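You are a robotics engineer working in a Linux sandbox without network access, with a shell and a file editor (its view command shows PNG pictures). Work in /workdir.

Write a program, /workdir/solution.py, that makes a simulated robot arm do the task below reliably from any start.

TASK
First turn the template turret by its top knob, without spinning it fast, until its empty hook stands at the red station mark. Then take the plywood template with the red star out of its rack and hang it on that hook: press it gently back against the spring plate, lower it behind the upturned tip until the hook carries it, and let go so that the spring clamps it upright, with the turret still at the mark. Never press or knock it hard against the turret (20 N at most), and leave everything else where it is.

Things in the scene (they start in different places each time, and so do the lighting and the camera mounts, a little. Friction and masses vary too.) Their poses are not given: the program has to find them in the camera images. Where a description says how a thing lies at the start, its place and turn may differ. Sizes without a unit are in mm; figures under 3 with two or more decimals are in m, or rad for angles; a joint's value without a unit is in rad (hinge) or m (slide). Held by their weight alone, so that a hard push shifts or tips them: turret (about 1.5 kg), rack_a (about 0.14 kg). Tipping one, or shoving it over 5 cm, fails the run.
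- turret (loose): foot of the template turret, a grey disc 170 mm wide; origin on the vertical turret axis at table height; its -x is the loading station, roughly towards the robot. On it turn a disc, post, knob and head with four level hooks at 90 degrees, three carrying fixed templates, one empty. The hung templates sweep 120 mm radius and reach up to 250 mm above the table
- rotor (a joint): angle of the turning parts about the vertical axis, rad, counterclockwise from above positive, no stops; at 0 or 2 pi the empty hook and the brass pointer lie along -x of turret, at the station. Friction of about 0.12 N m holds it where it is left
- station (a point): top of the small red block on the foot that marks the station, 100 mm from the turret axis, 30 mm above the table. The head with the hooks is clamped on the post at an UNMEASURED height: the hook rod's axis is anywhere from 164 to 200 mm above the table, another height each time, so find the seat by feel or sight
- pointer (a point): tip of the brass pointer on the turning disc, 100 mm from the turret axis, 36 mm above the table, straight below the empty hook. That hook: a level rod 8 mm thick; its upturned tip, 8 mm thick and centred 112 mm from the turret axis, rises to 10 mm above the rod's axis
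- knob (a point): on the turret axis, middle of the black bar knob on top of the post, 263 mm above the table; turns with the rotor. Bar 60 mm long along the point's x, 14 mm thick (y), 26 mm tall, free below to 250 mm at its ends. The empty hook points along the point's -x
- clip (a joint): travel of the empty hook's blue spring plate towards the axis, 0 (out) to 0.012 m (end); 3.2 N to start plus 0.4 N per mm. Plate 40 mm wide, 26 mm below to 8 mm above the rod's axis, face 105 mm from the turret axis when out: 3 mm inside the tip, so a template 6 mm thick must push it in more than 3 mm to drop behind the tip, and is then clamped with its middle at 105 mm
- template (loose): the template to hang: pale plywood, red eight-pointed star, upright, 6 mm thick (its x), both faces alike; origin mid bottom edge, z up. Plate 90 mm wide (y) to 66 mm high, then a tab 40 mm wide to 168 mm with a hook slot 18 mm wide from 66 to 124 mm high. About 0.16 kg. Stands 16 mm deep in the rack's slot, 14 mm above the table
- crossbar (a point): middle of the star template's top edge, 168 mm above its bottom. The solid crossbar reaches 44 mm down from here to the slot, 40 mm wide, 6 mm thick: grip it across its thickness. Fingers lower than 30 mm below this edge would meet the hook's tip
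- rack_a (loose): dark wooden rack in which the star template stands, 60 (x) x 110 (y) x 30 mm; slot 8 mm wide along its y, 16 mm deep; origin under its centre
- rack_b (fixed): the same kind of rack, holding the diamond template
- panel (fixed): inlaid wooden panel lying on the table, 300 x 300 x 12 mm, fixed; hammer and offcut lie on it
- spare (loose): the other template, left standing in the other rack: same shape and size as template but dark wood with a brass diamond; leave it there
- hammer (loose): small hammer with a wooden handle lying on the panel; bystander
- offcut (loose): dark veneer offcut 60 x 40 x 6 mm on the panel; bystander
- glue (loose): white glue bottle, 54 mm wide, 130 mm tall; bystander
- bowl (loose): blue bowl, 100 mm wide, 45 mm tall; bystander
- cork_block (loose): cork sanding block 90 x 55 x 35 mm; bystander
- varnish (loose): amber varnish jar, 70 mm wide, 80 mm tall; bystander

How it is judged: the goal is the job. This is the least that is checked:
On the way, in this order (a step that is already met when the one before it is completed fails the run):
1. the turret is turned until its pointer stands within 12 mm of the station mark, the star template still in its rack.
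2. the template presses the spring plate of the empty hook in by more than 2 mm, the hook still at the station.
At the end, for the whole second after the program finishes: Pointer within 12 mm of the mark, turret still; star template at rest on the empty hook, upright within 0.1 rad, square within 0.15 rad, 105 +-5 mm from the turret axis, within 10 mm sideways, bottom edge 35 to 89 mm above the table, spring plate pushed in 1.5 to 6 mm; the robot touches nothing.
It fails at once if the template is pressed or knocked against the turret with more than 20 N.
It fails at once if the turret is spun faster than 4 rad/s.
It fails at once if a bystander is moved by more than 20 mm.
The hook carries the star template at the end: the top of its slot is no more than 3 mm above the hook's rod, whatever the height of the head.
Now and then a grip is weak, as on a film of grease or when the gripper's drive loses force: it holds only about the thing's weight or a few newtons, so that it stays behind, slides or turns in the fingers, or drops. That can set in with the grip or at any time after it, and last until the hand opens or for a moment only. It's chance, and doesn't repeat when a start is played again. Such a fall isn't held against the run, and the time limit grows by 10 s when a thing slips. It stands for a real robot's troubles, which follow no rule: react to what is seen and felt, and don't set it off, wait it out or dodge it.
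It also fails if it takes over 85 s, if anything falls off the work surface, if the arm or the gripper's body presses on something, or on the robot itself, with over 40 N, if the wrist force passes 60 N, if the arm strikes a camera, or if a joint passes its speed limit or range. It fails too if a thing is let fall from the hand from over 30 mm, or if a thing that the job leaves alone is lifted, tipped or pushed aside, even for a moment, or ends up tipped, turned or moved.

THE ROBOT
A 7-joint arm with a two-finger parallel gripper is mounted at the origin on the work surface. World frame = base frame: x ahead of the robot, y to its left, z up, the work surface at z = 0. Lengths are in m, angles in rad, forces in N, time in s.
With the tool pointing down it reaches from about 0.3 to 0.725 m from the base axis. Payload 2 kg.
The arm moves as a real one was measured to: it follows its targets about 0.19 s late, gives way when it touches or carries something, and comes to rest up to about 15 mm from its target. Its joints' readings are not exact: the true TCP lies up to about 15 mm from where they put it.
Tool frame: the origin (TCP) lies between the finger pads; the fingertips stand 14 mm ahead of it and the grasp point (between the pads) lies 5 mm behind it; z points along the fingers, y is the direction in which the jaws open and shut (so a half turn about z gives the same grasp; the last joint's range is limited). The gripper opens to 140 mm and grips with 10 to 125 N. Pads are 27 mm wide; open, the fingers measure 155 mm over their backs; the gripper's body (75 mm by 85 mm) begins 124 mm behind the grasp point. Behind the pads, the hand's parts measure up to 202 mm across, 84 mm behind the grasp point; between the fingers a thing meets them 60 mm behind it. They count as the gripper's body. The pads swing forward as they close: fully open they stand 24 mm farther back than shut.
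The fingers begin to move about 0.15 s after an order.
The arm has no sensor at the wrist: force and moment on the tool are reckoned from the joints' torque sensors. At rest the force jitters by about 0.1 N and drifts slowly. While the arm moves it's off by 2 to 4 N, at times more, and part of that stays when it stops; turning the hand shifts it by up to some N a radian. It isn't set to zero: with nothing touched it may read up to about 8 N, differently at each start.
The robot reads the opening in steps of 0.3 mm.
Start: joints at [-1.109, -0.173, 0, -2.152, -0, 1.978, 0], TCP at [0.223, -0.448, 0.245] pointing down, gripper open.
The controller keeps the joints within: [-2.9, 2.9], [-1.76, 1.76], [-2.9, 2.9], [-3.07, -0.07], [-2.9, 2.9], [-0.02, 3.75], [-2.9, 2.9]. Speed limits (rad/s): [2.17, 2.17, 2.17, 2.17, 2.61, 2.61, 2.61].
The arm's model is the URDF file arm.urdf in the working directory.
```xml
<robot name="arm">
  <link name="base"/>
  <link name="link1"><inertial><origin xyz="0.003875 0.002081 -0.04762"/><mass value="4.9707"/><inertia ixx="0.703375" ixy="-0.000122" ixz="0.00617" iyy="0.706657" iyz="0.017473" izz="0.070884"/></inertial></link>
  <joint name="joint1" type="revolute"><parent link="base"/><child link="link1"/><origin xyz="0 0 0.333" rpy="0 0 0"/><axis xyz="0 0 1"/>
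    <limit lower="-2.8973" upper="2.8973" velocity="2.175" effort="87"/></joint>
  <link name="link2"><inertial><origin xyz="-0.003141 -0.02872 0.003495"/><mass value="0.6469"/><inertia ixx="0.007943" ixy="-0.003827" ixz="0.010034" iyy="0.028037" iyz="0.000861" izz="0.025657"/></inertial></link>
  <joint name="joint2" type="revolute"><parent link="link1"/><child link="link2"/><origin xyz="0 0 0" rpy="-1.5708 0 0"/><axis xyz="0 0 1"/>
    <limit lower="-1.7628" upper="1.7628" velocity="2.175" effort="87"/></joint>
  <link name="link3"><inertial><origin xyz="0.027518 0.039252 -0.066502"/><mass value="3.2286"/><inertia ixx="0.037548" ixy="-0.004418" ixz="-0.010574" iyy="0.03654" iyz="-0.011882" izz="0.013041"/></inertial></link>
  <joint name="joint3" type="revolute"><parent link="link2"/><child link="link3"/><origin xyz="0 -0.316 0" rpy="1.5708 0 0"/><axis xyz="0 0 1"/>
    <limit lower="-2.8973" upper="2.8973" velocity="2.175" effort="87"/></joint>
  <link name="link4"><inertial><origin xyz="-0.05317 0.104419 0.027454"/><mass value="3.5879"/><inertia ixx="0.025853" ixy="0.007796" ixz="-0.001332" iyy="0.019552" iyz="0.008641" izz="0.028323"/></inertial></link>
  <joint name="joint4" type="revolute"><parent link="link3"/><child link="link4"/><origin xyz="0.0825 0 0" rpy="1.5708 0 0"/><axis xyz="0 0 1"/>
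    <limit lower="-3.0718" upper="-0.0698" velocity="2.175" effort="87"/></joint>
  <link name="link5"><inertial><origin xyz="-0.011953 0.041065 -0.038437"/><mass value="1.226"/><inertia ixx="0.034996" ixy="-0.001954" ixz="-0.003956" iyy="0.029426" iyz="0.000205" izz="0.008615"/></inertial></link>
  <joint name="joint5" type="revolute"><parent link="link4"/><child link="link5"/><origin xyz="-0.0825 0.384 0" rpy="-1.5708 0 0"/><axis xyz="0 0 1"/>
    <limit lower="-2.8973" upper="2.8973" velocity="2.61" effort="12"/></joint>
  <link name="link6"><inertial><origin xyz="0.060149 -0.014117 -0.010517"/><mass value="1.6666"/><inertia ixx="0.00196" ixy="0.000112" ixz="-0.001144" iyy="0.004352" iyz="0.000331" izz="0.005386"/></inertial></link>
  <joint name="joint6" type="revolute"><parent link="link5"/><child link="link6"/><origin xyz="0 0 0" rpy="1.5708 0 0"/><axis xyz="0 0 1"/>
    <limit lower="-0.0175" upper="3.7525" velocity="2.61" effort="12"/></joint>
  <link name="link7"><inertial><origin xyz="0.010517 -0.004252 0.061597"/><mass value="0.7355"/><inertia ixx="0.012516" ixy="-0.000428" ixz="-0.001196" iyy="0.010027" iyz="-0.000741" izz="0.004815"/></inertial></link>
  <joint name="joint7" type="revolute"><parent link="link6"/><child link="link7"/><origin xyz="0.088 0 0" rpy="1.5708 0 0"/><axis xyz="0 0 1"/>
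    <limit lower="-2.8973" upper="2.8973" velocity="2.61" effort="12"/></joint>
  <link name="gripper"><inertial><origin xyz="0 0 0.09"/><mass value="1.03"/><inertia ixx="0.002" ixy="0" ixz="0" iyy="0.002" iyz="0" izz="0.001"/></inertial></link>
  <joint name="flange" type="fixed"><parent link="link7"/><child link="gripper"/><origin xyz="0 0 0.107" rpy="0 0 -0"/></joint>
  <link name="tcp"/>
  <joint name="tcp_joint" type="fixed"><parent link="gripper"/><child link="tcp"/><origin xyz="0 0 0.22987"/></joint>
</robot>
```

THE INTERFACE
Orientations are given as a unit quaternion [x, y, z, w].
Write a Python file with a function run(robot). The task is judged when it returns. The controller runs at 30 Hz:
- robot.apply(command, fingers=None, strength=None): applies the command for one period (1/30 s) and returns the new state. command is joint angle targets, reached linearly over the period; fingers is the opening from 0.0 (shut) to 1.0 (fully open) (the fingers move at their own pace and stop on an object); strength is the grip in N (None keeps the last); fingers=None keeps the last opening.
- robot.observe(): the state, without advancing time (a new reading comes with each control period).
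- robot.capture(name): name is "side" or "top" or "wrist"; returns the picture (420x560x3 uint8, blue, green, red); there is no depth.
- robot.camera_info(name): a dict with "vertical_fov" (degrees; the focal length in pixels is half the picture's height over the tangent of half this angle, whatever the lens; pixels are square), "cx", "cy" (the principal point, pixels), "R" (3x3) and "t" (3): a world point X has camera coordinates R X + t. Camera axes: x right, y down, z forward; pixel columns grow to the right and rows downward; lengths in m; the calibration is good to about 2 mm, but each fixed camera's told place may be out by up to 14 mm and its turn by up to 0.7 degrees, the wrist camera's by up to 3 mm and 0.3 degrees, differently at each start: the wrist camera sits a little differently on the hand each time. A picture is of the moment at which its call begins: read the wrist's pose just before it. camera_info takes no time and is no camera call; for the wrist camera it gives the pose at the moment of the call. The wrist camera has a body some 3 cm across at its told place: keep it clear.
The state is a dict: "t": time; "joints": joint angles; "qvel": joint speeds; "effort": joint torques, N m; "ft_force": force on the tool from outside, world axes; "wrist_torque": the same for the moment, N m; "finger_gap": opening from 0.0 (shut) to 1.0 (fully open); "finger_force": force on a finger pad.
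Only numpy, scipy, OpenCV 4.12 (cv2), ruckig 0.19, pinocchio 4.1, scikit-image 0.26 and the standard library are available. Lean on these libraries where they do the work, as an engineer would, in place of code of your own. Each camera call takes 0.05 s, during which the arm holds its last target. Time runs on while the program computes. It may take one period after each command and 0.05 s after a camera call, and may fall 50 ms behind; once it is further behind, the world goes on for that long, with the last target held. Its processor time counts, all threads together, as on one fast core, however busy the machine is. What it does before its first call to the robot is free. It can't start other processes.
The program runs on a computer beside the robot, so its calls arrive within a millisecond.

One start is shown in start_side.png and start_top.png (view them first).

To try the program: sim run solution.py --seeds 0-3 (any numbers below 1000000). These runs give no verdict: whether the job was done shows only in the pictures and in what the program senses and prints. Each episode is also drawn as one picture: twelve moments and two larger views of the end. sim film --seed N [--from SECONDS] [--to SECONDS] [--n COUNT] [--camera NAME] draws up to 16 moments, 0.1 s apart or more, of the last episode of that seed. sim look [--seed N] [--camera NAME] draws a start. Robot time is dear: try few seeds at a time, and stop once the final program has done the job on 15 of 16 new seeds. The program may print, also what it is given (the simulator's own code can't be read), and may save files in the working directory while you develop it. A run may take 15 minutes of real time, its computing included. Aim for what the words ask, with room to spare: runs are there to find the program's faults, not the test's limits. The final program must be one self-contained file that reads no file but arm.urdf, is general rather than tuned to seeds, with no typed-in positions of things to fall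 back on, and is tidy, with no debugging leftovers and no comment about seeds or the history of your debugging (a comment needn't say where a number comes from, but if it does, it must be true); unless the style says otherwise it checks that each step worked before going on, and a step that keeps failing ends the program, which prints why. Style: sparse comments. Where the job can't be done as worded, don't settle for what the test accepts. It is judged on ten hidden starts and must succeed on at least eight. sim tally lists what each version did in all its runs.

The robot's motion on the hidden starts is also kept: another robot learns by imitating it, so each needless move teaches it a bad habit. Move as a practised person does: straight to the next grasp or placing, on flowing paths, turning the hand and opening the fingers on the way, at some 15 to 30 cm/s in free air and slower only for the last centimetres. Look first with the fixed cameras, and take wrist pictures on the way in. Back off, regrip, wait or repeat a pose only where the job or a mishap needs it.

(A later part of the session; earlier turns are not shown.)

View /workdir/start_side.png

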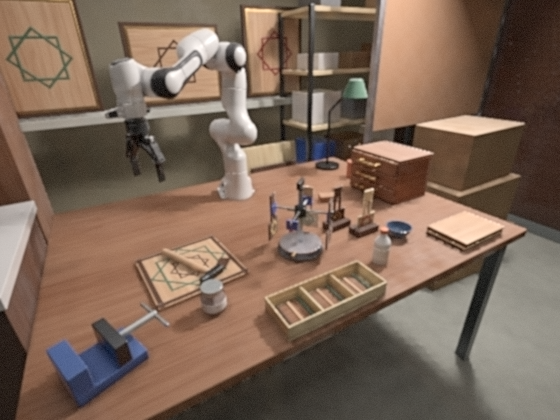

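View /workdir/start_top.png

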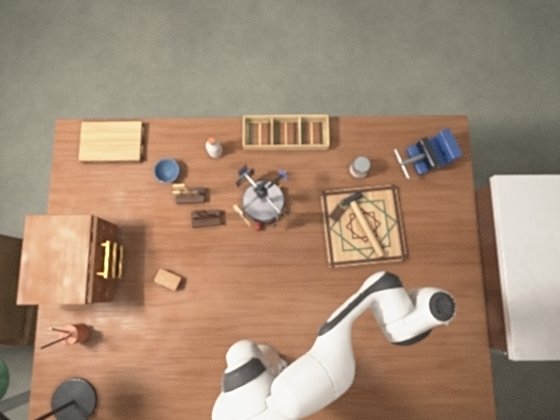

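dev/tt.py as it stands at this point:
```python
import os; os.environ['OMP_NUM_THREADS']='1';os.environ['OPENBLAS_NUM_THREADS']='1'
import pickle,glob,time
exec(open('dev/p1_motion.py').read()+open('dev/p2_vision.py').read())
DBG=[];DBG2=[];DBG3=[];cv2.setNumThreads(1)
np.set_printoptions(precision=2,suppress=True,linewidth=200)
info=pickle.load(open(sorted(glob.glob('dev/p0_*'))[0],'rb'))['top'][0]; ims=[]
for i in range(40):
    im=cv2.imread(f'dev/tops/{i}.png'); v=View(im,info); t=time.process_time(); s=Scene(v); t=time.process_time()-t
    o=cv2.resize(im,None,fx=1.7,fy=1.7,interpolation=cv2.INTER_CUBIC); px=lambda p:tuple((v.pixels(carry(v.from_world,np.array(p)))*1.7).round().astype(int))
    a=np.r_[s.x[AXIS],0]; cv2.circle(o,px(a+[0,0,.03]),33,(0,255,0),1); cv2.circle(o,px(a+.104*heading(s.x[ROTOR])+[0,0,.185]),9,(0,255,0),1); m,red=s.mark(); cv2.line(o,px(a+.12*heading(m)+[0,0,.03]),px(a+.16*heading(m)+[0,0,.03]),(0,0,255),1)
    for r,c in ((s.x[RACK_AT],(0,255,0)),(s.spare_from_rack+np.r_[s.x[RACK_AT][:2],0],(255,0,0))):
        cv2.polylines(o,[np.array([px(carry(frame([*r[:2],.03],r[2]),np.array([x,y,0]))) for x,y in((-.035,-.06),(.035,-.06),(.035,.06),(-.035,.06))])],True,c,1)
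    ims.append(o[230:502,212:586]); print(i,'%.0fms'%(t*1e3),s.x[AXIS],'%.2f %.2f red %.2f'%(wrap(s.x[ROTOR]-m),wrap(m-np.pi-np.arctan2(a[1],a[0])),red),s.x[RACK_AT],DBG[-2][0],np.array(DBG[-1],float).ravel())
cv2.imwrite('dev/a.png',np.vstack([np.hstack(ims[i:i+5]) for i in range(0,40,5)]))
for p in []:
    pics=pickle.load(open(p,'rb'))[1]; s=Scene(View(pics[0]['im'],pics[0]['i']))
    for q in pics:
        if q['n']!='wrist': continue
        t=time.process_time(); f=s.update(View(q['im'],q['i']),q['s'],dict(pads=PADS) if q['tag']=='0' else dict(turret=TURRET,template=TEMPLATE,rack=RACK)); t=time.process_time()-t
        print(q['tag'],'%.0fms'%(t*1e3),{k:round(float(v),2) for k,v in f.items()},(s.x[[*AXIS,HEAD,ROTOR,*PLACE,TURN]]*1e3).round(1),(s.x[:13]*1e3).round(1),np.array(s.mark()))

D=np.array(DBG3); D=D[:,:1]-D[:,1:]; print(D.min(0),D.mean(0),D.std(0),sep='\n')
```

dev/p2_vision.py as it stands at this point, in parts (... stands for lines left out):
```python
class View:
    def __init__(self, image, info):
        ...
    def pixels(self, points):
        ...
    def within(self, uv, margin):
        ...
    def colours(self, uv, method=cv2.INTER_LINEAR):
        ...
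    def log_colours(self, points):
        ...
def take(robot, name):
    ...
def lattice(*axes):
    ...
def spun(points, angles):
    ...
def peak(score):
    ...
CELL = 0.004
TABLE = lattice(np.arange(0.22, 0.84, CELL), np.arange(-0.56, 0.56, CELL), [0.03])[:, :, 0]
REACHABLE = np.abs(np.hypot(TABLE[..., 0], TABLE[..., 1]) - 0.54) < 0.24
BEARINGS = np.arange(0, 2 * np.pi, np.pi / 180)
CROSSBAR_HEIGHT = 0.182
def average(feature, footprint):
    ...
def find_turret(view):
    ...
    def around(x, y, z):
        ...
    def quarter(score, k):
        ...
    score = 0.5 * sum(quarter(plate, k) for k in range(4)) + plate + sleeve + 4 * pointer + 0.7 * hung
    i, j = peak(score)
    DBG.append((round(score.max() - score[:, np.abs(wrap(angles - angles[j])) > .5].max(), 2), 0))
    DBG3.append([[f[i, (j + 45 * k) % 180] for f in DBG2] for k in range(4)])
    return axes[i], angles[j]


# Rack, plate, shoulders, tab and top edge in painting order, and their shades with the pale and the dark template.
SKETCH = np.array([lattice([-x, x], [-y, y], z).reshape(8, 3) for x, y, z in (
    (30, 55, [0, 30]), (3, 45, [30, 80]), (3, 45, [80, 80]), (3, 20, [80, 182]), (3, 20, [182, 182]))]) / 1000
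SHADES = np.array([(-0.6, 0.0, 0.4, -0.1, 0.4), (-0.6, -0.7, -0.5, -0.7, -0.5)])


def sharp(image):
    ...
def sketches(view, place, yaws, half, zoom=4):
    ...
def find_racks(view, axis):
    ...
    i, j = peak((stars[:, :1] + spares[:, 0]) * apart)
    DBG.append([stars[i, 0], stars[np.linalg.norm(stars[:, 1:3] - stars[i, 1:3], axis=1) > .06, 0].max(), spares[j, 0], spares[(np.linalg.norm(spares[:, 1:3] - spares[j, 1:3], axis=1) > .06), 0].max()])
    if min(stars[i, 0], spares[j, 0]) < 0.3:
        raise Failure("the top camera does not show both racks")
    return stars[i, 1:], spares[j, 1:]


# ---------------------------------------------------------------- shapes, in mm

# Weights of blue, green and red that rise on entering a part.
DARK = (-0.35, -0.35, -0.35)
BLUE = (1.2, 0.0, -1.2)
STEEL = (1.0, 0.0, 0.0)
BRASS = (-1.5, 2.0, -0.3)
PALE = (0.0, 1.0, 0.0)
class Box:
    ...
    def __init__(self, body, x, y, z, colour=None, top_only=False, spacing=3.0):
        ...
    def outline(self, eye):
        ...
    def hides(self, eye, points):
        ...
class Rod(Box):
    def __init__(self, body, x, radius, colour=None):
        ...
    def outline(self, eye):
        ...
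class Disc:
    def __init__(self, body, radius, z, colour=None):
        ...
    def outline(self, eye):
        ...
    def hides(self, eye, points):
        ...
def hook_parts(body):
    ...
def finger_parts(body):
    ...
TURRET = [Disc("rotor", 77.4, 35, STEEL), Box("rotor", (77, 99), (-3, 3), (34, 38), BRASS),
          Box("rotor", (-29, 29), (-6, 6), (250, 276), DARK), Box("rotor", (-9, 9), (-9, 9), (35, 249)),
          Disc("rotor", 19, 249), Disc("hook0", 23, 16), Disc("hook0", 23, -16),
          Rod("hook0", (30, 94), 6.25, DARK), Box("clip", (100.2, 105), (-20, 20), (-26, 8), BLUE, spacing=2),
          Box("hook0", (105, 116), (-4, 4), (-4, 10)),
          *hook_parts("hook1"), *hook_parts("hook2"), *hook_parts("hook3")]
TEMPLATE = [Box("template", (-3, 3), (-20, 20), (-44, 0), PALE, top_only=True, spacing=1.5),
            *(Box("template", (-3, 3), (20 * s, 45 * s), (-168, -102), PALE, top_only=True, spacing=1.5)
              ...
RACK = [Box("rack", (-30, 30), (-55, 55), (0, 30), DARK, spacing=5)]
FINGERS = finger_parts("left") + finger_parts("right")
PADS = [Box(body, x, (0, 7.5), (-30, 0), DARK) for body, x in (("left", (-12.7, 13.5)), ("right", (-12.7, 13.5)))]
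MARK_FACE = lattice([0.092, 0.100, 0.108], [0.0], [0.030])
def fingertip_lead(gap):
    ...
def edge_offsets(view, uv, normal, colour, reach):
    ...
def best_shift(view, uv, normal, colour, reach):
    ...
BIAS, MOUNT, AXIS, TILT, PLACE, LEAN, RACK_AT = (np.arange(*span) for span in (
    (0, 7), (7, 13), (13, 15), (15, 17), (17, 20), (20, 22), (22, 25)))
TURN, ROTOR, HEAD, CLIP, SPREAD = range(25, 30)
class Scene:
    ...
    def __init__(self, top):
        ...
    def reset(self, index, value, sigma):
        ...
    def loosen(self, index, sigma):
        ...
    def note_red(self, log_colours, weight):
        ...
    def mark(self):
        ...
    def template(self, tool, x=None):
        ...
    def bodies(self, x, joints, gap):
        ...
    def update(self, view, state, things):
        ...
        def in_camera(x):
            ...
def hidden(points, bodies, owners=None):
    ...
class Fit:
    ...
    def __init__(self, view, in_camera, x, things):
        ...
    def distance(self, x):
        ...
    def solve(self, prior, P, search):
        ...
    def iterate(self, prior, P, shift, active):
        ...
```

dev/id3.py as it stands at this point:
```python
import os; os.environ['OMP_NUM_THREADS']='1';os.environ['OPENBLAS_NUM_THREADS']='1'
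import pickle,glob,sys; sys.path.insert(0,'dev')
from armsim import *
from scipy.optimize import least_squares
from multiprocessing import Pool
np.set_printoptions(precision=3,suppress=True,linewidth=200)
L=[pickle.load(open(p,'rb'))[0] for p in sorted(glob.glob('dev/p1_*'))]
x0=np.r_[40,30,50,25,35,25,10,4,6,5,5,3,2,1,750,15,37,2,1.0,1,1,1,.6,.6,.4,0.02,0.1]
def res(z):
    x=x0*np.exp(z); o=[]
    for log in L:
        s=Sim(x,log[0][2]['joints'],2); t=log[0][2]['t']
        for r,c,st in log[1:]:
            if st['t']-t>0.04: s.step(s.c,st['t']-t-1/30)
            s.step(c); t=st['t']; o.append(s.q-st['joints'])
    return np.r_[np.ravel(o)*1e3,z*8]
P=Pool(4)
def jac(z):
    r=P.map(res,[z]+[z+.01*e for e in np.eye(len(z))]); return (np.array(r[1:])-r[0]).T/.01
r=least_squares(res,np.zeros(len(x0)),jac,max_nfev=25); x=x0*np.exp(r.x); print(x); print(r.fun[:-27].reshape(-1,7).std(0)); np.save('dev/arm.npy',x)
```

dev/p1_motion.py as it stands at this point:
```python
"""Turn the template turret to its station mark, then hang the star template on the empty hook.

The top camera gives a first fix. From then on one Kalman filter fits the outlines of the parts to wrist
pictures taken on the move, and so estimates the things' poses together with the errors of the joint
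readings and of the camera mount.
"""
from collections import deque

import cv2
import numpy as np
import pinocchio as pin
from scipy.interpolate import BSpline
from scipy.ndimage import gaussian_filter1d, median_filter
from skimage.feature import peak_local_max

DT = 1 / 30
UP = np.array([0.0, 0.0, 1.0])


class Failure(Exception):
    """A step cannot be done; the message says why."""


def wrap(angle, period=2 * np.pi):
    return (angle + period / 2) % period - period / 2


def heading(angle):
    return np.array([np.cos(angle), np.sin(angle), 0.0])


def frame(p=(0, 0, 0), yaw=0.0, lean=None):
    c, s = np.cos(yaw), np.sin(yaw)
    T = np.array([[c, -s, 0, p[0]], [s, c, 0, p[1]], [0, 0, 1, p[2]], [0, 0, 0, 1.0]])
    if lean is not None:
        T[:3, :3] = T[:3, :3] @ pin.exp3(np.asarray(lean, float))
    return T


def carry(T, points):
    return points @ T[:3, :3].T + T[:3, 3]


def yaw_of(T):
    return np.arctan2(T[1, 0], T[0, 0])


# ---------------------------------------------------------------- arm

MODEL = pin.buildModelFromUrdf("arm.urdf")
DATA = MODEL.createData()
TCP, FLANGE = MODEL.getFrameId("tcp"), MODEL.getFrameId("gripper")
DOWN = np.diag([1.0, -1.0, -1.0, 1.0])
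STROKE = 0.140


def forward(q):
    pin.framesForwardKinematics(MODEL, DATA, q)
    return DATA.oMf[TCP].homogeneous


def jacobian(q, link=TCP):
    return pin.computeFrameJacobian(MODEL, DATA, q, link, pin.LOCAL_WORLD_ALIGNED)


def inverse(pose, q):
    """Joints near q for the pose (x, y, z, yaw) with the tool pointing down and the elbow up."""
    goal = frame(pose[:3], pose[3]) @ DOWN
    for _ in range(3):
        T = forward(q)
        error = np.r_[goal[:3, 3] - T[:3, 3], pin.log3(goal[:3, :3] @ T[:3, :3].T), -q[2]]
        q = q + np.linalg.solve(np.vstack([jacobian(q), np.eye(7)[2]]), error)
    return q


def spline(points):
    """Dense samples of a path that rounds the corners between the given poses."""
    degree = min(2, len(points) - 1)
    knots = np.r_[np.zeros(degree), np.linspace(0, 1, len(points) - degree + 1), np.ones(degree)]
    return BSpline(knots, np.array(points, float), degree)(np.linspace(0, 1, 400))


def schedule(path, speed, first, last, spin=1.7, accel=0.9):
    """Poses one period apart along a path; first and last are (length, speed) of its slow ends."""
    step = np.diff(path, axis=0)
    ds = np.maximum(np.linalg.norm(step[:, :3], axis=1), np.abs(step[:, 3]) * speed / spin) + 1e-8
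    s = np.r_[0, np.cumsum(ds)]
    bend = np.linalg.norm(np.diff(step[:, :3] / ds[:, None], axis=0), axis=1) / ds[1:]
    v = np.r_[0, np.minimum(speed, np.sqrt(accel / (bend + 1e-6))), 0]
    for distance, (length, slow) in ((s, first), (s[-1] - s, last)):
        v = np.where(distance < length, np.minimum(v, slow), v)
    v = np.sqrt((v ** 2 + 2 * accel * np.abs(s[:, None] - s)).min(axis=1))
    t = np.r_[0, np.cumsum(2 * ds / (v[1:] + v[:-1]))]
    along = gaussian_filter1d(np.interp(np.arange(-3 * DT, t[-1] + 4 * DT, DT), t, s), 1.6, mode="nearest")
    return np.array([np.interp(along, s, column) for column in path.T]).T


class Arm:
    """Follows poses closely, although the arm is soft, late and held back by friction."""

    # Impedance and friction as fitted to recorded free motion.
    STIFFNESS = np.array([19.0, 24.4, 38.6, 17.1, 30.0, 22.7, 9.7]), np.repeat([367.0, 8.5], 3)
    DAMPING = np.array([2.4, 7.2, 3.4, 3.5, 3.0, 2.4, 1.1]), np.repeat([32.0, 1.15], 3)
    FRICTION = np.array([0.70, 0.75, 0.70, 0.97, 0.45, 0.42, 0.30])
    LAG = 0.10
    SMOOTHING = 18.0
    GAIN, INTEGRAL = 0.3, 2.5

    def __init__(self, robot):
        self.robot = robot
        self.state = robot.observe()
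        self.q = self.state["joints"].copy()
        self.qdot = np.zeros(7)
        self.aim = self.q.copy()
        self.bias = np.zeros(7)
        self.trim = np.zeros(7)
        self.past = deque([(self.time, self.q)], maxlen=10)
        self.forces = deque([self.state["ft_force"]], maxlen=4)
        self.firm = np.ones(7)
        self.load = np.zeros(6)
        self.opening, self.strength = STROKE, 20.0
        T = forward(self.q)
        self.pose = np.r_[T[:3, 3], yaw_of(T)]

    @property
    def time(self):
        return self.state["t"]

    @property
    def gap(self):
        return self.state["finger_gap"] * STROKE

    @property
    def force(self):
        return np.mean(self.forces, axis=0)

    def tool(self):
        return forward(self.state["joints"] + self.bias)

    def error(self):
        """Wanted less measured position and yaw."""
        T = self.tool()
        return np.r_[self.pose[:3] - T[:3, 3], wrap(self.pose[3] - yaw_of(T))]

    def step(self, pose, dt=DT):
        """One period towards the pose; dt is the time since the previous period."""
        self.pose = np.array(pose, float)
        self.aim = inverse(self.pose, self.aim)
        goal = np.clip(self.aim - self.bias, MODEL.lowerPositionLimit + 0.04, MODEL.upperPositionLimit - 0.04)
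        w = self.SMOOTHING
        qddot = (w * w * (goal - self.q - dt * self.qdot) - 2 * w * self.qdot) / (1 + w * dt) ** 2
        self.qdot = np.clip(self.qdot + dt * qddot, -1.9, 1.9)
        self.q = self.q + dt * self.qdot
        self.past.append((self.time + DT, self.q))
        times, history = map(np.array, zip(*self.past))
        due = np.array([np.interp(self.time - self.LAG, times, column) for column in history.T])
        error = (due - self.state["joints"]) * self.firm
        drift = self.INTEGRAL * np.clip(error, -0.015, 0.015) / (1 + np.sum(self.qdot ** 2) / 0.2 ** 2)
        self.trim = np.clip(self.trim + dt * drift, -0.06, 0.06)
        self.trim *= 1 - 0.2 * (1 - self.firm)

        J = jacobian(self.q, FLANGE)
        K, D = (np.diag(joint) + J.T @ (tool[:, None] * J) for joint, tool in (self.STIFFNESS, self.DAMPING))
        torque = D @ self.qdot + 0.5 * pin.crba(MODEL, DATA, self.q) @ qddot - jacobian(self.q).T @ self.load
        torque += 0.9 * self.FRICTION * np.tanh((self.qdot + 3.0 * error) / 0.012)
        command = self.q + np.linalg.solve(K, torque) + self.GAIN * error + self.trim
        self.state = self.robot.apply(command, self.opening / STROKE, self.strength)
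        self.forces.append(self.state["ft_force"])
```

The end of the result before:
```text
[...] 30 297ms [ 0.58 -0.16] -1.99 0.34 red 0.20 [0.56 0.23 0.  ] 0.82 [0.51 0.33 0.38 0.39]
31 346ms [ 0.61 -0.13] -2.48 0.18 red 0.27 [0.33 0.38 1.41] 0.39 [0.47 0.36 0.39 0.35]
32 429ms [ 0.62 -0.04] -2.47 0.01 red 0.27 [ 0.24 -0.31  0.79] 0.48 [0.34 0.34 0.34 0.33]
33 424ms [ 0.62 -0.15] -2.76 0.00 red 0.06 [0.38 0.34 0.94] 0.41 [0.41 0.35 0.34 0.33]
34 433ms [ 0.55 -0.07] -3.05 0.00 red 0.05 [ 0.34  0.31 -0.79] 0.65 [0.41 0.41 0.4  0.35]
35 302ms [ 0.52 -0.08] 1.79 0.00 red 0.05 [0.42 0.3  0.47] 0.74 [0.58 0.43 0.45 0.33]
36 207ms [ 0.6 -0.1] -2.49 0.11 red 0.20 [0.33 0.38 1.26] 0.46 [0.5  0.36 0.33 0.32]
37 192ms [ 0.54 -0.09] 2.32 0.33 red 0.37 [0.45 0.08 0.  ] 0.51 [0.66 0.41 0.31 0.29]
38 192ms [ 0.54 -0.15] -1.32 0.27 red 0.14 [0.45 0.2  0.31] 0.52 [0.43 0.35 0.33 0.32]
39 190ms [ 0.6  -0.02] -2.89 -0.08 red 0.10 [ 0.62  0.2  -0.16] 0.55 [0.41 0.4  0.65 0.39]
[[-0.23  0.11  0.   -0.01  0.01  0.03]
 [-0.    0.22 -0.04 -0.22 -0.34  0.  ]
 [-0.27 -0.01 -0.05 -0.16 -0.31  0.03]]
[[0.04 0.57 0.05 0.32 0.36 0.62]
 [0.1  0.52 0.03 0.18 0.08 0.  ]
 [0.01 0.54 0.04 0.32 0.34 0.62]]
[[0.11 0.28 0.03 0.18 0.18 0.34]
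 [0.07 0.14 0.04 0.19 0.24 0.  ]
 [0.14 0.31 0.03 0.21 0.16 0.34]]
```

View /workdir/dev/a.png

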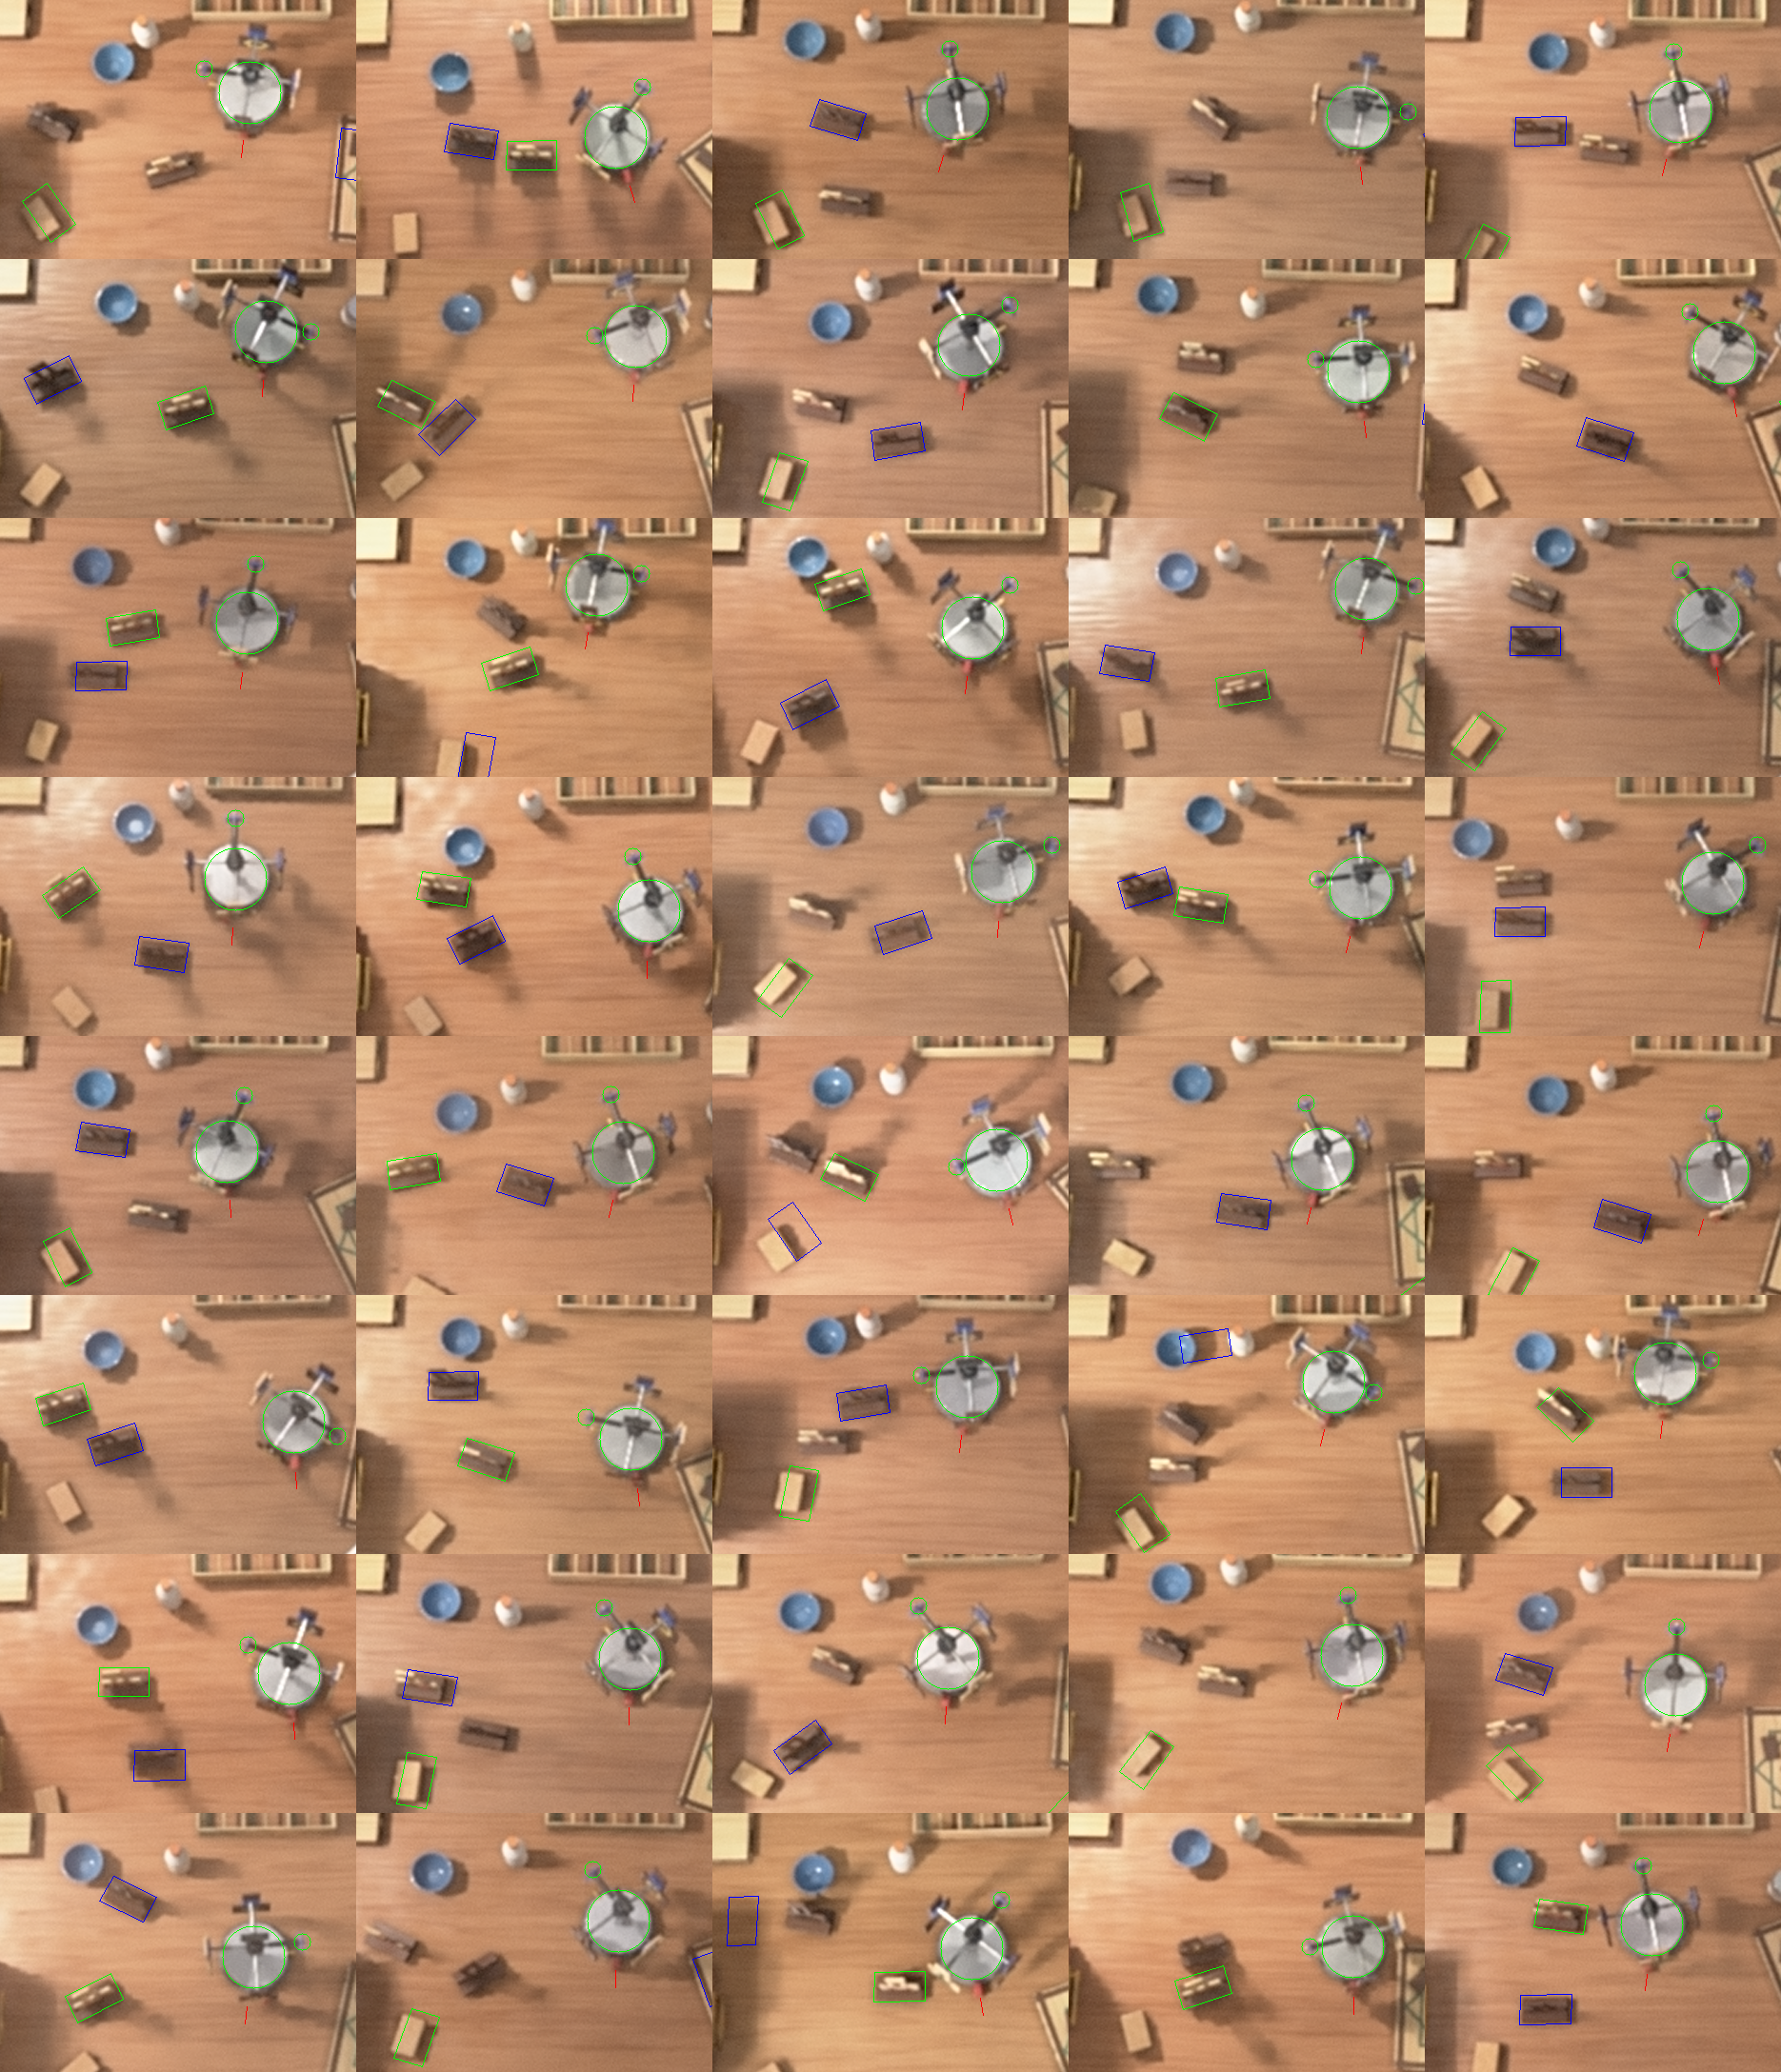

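```bash
cd /workdir; cat > dev/sk.py <<'E'
import pickle,glob
exec(open('dev/p1_motion.py').read()+open('dev/p2_vision.py').read())
LAB=np.array([[.46,.12,.31],[.49,.11,0],[.39,.22,-.16],[.58,.18,-.63],[.51,.11,-.16],[.51,.08,.16],[.52,.41,-.47],[.52,.28,-.31],[.63,.21,-.16],[.59,.25,-.31],[.6,.21,.16],[.5,.16,.31],[.7,.22,.31],[.45,.11,.16],[.69,.27,-.31],[.59,.36,.63],[.6,.32,-.16],[.54,.28,-.47],[.56,.22,-.16],[.62,.3,0],[.44,.16,-.16],[.54,.39,.16],[.53,.2,-.47],[.56,.41,-.1],[.56,.34,0],[.6,.38,.31],[.47,.22,-.4],[.52,.26,-.1],[.45,.27,-.1],[.6,.21,-.63],[.56,.23,0],[.55,.37,-.16],[.6,.24,-.47],[.56,.16,-.16],[.44,.32,.16],[.42,.3,.47],[.53,.42,-.4],[.44,.08,0],[.44,.2,.31],[.62,.22,-.16]])
if __name__=='__main__':
  sharp=lambda x:x
  info=pickle.load(open(sorted(glob.glob('dev/p0_*'))[0],'rb'))['top'][0]; rows=[]
  for i in (0,2,3,4,7,9,23,36):
    v=View(cv2.imread(f'dev/tops/{i}.png'),info); m,(a,b)=next(sketches(v,np.r_[LAB[i,:2],0],LAB[i,2:],22)); w=cv2.getRectSubPix(v.image,(45,45),m.tolist())
    rows.append(np.vstack([w,np.dstack([np.exp(a)*150]*3)]))
  cv2.imwrite('dev/a.png',cv2.resize(np.hstack(rows),None,fx=5,fy=5,interpolation=0))
E
python dev/sk.py
```

View /workdir/dev/a.png

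```text
[ WARN:0@0.840] global loadsave.cpp:1063 imwrite_ Unsupported depth image for selected encoder is fallbacked to CV_8U.
```

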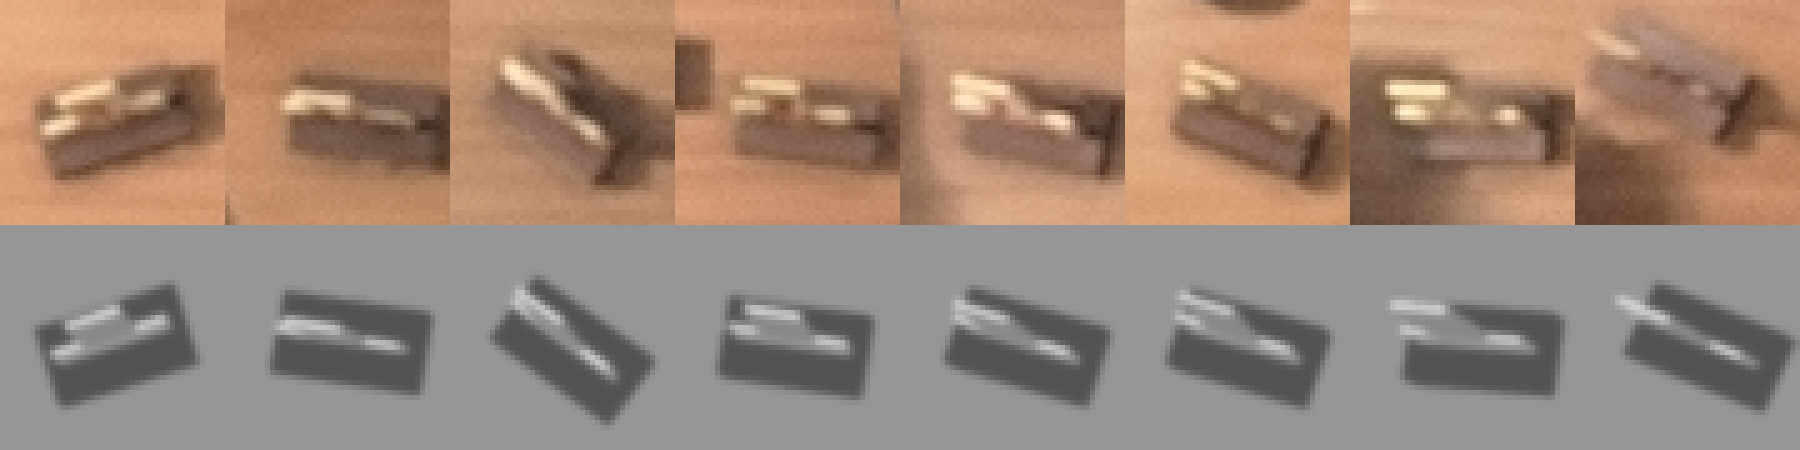

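```bash
cd /workdir; python - <<'E'
s=open('dev/p2_vision.py').read()
a=s.index("# Rack, plate, shoulders"); b=s.index("# ---------------------------------------------------------------- shapes")
s=s[:a]+'''# Rack, plate, shoulders, tab and top edge in painting order, and how much brighter than the table they are
# with the pale and with the dark template. All of them are greyer than the table.
SKETCH = np.array([lattice([-x, x], [-y, y], z).reshape(8, 3) for x, y, z in (
    (30, 55, [0, 30]), (3, 45, [30, 80]), (3, 45, [80, 80]), (3, 20, [80, 182]), (4, 20, [182, 182]))]) / 1000
SHADES = np.array([(-0.45, -0.15, 0.3, -0.2, 0.5), (-0.45, -0.6, -0.4, -0.6, -0.4)])
PAR = [15, 2.0, 0.3, 10, 8]


def detail(image):
    return image - cv2.blur(image, (PAR[0], PAR[0]))


def sketches(view, place, yaws, middle, half, zoom=3):
    """Brightness and greyness of a rack with either template, in a window about the pixel middle."""
    corners = view.pixels(carry(view.from_world, place + spun(SKETCH, yaws))).reshape(len(yaws), -1, 8, 2)
    for solids in np.round((corners - middle + half + 0.5) * zoom - 0.5).astype(np.int32):
        canvas = np.zeros(((2 * half + 1) * zoom,) * 2 + (3,), np.float32)
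        for solid, shade in zip(solids, SHADES.T):
            cv2.fillConvexPoly(canvas, cv2.convexHull(solid), [*shade.tolist(), PAR[2]])
        small = cv2.resize(canvas, None, fx=1 / zoom, fy=1 / zoom, interpolation=cv2.INTER_AREA)
        small = detail(cv2.GaussianBlur(small, (0, 0), 0.7))
        yield small[..., [0, 2]], small[..., [1, 2]]


def find_racks(view, axis):
    """Poses (x, y, yaw) of the rack with the pale template and of the other one."""
    b, _, r = view.log_colours(TABLE)
    dull = b - 2 * r
    table = cv2.resize(median_filter(dull[::8, ::8], 9), r.shape[::-1])
    blobs = cv2.GaussianBlur(np.clip(dull - table, 0, 0.6) * (r - b > 0.15), (0, 0), 0.02 / CELL)
    blobs *= REACHABLE & (np.linalg.norm(TABLE[..., :2] - axis[:2], axis=-1) > 0.17)
    b, g, r = cv2.split(np.log(view.image + 8))
    picture = detail(cv2.merge([g, PAR[1] * (b - r)]))
    yaws, half, slack = np.arange(-np.pi / 2, np.pi / 2, np.pi / 20), 22, PAR[4]
    matches = [], []
    for i, j in peak_local_max(blobs, min_distance=8, num_peaks=PAR[3], exclude_border=False):
        place = TABLE[i, j] * [1, 1, 0]
        nearby = place + lattice(*[np.arange(-12, 13) * CELL] * 2, [0.0]).reshape(-1, 3)
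        shifts = view.pixels(carry(view.from_world, nearby)) - view.pixels(carry(view.from_world, place))
        u, v = middle = np.round(view.pixels(carry(view.from_world, place + 0.07 * UP))).astype(int)
        window = picture[v - half - slack:v + half + slack + 1, u - half - slack:u + half + slack + 1]
        for yaw, pair in zip(yaws, sketches(view, place, yaws, middle, half)):
            for found, sketch in zip(matches, pair):
                _, score, _, at = cv2.minMaxLoc(cv2.matchTemplate(window, sketch, cv2.TM_CCOEFF_NORMED))
                found.append((score, *nearby[np.argmin(np.abs(shifts + slack - at).sum(axis=1)), :2], yaw))
    stars, spares = np.array(matches)
    apart = np.linalg.norm(stars[:, None, 1:3] - spares[:, 1:3], axis=-1) > 0.075
    i, j = peak((stars[:, :1] + spares[:, 0]) * apart)
    DBG.append((stars, spares))
    if min(stars[i, 0], spares[j, 0]) < 0.2:
        raise Failure("the top camera does not show both racks")
    return stars[i, 1:], spares[j, 1:]


'''+s[b:]
open('dev/p2_vision.py','w').write(s)
E
cat > dev/rk.py <<'E'
import os; os.environ['OMP_NUM_THREADS']='1';os.environ['OPENBLAS_NUM_THREADS']='1'
import sys; sys.path.insert(0,'dev')
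import sk; from sk import *
from multiprocessing import Pool
cv2.setNumThreads(1); np.set_printoptions(precision=2,suppress=True,linewidth=250)
sk.DBG=[];sk.DBG2=[];sk.DBG3=[]
LAB[36,:2]=.545,.435
info=pickle.load(open(sorted(glob.glob('dev/p0_*'))[0],'rb'))['top'][0]
V=[View(cv2.imread(f'dev/tops/{i}.png'),info) for i in range(40)]; A=[find_turret(v)[0] for v in V]
def ev(par):
    sk.PAR[:]=par; o=[]
    for v,a,l in zip(V,A,LAB):
        st,sp=find_racks(v,a); S,Q=sk.DBG[-1]; d=lambda M,p:np.linalg.norm(M[:,1:3]-p[:2],axis=1)
        t=S[d(S,l)<.025,0].max(initial=0); f=S[(d(S,l)>.06)&(d(S,sp)>.06),0].max()
        o.append([t,t-f,np.linalg.norm(st[:2]-l[:2])>.025,abs(st[2]-l[2]),Q[d(Q,sp)<.03,0].max()-Q[(d(Q,sp)>.06)&(d(Q,st)>.06),0].max()])
    o=np.array(o); return par,o[:,0].mean().round(2),np.sort(o[:,1])[:5],np.nonzero(o[:,2])[0],o[:,3].max().round(2),np.sort(o[:,4])[:3]
for r in Pool(4).map(ev,[[w,c,t,n,8] for w in (15,31) for c,t in ((1,.15),(2,.3),(3,.5),(4,.8)) for n in (10,)]+[[21,3,.5,14,10]]): print(*r)
E
python dev/rk.py
```

```text
[15, 1, 0.15, 10, 8] 0.45 [-0.45 -0.44 -0.15 -0.15 -0.12] [ 3  4  7  8 14 16 19 20 27 28 31 33 34 36] 1.66 [0. 0. 0.]
[15, 2, 0.3, 10, 8] 0.39 [-0.35 -0.19 -0.14 -0.1  -0.1 ] [ 3  4  7  8 14 16 19 27 28 31 34 36] 1.66 [0.02 0.02 0.03]
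[15, 3, 0.5, 10, 8] 0.34 [-0.24 -0.17 -0.17 -0.12 -0.11] [ 3  4  7  8 14 21 23 27 28 31 33 34 36] 1.57 [0.   0.01 0.01]
[15, 4, 0.8, 10, 8] 0.3 [-0.24 -0.22 -0.21 -0.21 -0.2 ] [ 3  4  7  8  9 10 12 14 15 17 19 22 23 24 27 28 30 31 32 33 34 36 39] 2.04 [0.   0.01 0.01]
[31, 1, 0.15, 10, 8] 0.54 [-0.45 -0.17 -0.11 -0.1  -0.07] [ 3  4  6  7 12 17 19 22 23 28 34 36 38] 1.72 [0.03 0.03 0.05]
[31, 2, 0.3, 10, 8] 0.49 [-0.39 -0.28 -0.06 -0.02  0.01] [ 7 12 17 23] 0.63 [0.03 0.06 0.09]
[31, 3, 0.5, 10, 8] 0.45 [-0.4  -0.38 -0.14 -0.13 -0.12] [ 3  4  7  8  9 11 12 14 15 16 17 19 22 23 25 27 28 31 32 35 36 39] 1.72 [0.01 0.01 0.01]
[31, 4, 0.8, 10, 8] 0.42 [-0.44 -0.38 -0.3  -0.29 -0.23] [ 0  3  4  5  7  8  9 10 11 12 13 14 15 16 17 19 21 22 23 24 25 27 28 30 31 32 33 34 35 36 39] 1.57 [0.   0.01 0.01]
[21, 3, 0.5, 14, 10] 0.42 [-0.12 -0.08 -0.07 -0.06 -0.05] [ 3  4  7  9 12 14 15 16 19 22 23 24 27 28 31 36 39] 1.57 [0.   0.01 0.01]
```

```bash
cd /workdir; python - <<'E'
s=open('dev/p2_vision.py').read()
a=s.index("# Rack, plate, shoulders"); b=s.index("# ---------------------------------------------------------------- shapes")
s=s[:a]+'''PAR = [3, 0.1, 1, 0.25]
def find_racks(view, axis):
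    """Poses (x, y, yaw) of the rack with the pale template and of the other one."""
    colours = view.log_colours(TABLE)
    table = np.array([cv2.resize(median_filter(c[::8, ::8], 9), c.shape[::-1]) for c in colours])
    b, g, r = colours - table
    # A rack is darker and greyer than the table; a shadow is only darker.
    wood = np.clip(np.minimum(-r, PAR[0] * (b - r) + PAR[1]), 0, 0.45) * (colours[2] - colours[0] > 0.1)
    clutter = np.clip(np.maximum(PAR[2] * np.abs(r), 3 * np.abs(r - b)), 0, 0.45)
    pale = []
    for z in (0.080, CROSSBAR_HEIGHT):
        b, g, r = view.log_colours(TABLE * [1, 1, 0] + z * UP) - table
        pale.append(np.clip(np.minimum(g + PAR[3], 4 * (g - r) + 0.15), 0, 0.6) * (b - g < 0.25))
    yaws = np.arange(-np.pi / 2, np.pi / 2, np.pi / 20)
    rack, star = [], []
    for cells in np.abs(spun(lattice(*[np.arange(-19, 20) * CELL] * 2, [0.0]), -yaws)):
        x, y = cells[:, :2].T.reshape(2, 39, 39)
        outside = np.maximum(x - 0.030, y - 0.055)
        rack.append(average(wood, (outside < 0) & (x > 0.008)) - average(clutter, np.abs(outside - 0.009) < 0.005))
        edges = np.minimum(average(pale[0], (x < 0.003) & (np.abs(y - 0.033) < 0.011)),
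                           average(pale[1], (x < 0.003) & (y < 0.019)))
        star.append(edges + np.minimum(PAR[4] * rack[-1], edges))
    free = REACHABLE & (np.linalg.norm(TABLE[..., :2] - axis[:2], axis=-1) > 0.16)
    poses = []
    for score in np.array([star, rack]):
        k, i, j = peak(score * free)
        if score[k, i, j] < 0.05:
            raise Failure("the top camera does not show both racks")
        DBG.append((score * free).max(0))
        free &= np.linalg.norm(TABLE - TABLE[i, j], axis=-1) > 0.075
        poses.append(np.r_[TABLE[i, j, :2], yaws[k]])
    return poses


'''+s[b:]
open('dev/p2_vision.py','w').write(s)
s=open('dev/p1_motion.py').read()
s=s.replace("from skimage.feature import peak_local_max\n","")
open('dev/p1_motion.py','w').write(s)
s=open('dev/rk.py').read()
a=s.index("def ev")
s=s[:a]+'''def ev(par):
    sk.PAR[:]=par; o=[]
    for v,a,l in zip(V,A,LAB):
        st,sp=find_racks(v,a); S,Q=sk.DBG[-2:]; d=lambda p:np.linalg.norm(TABLE[...,:2]-p[:2],axis=-1)
        t=S[d(l)<.025].max(initial=0); f=S[(d(l)>.075)].max()
        o.append([t,t-f,np.linalg.norm(st[:2]-l[:2])>.025,abs(st[2]-l[2]),Q[d(sp)<.03].max()-Q[(d(sp)>.075)].max(),Q.max()])
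    o=np.array(o); return par,o[:,0].mean().round(2),np.sort(o[:,1])[:5],np.argsort(o[:,1])[:3],np.nonzero(o[:,2])[0],np.sort(o[:,3])[-3:],np.sort(o[:,4])[:3],o[:,5].min()
for r in Pool(4).map(ev,[[a,b,c,.25,e] for a,b in ((3,.1),(3,0),(2,.2)) for c in (.5,1) for e in (1,2)]): print(*r)
'''
open('dev/rk.py','w').write(s)
E
python dev/rk.py
```

```text
multiprocessing.pool.RemoteTraceback: 
"""
Traceback (most recent call last):
  File "/workdir/dev/rk.py", line 13, in ev
    st,sp=find_racks(v,a); S,Q=sk.DBG[-2:]; d=lambda p:np.linalg.norm(TABLE[...,:2]-p[:2],axis=-1)
          ~~~~~~~~~~^^^^^
  File "<string>", line 291, in find_racks
sk.Failure: the top camera does not show both racks
"""

The above exception was the direct cause of the following exception:

Traceback (most recent call last):
  File "/workdir/dev/rk.py", line 17, in <module>
    for r in Pool(4).map(ev,[[a,b,c,.25,e] for a,b in ((3,.1),(3,0),(2,.2)) for c in (.5,1) for e in (1,2)]): print(*r)
             ~~~~~~~~~~~^^^^^^^^^^^^^^^^^^^^^^^^^^^^^^^^^^^^^^^^^^^^^^^^^^^^^^^^^^^^^^^^^^^^^^^^^^^^^^^^^^^^
sk.Failure: the top camera does not show both racks
```

```bash
cd /workdir; sed -i 's/if score\[k, i, j\] < 0.05:/if score[k, i, j] < -1:/' dev/p2_vision.py; python dev/rk.py
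```

```text
[3, 0.1, 0.5, 0.25, 1] 0.49 [-0.08 -0.06 -0.05 -0.05 -0.04] [21 36 15] [ 9 10 15 21 25 31 36 39] [0.62 0.71 1.26] [0.02 0.02 0.03] 0.047993004322052
[3, 0.1, 0.5, 0.25, 2] 0.55 [0.03 0.07 0.07 0.09 0.09] [21 15 36] [] [0.1  0.16 0.16] [0.02 0.02 0.04] 0.047993004322052
[3, 0.1, 1, 0.25, 1] 0.44 [-0.14 -0.11 -0.1  -0.09 -0.07] [21 25 15] [ 5  9 10 15 21 24 25 31 36 39] [0.63 0.71 1.1 ] [0.   0.01 0.01] 0.006958480924367905
[3, 0.1, 1, 0.25, 2] 0.45 [-0.04 -0.02 -0.01  0.    0.02] [15 25 21] [15 21 25] [0.16 0.47 0.94] [0.   0.   0.01] 0.006958480924367905
[3, 0, 0.5, 0.25, 1] 0.45 [-0.13 -0.12 -0.1  -0.08 -0.07] [21 15 25] [ 5  9 10 15 21 25 31 36 39] [0.63 0.71 1.1 ] [0. 0. 0.] -0.0
[3, 0, 0.5, 0.25, 2] 0.48 [-0.06 -0.02  0.01  0.04  0.05] [15 25 21] [15 25] [0.16 0.16 0.94] [0. 0. 0.] -0.0
[3, 0, 1, 0.25, 1] 0.4 [-0.19 -0.17 -0.16 -0.12 -0.11] [21 15 25] [ 5  9 10 13 15 21 24 25 31 35 36 37 39] [0.63 0.71 1.1 ] [0. 0. 0.] -0.0
[3, 0, 1, 0.25, 2] 0.37 [-0.16 -0.13 -0.1  -0.1  -0.03] [15 25 35] [ 5 15 21 25 35] [0.63 0.94 2.04] [0. 0. 0.] -0.0
[2, 0.2, 0.5, 0.25, 1] 0.51 [-0.06 -0.05 -0.01 -0.01 -0.  ] [36 21  9] [ 9 21 25 36 39] [0.16 0.62 0.71] [0.   0.01 0.03] 0.08000834286212921
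[2, 0.2, 0.5, 0.25, 2] 0.59 [0.05 0.08 0.11 0.11 0.17] [36 21 31] [] [0.1  0.16 0.16] [0.01 0.01 0.03] 0.08000834286212921
[2, 0.2, 1, 0.25, 1] 0.46 [-0.11 -0.09 -0.06 -0.05 -0.05] [21 36 25] [ 9 10 15 21 25 36 39] [0.47 0.62 0.71] [0. 0. 0.] 0.03376789018511772
[2, 0.2, 1, 0.25, 2] 0.49 [0.02 0.03 0.07 0.07 0.1 ] [36 21 25] [] [0.15 0.16 0.16] [0.   0.   0.01] 0.03376789018511772
```

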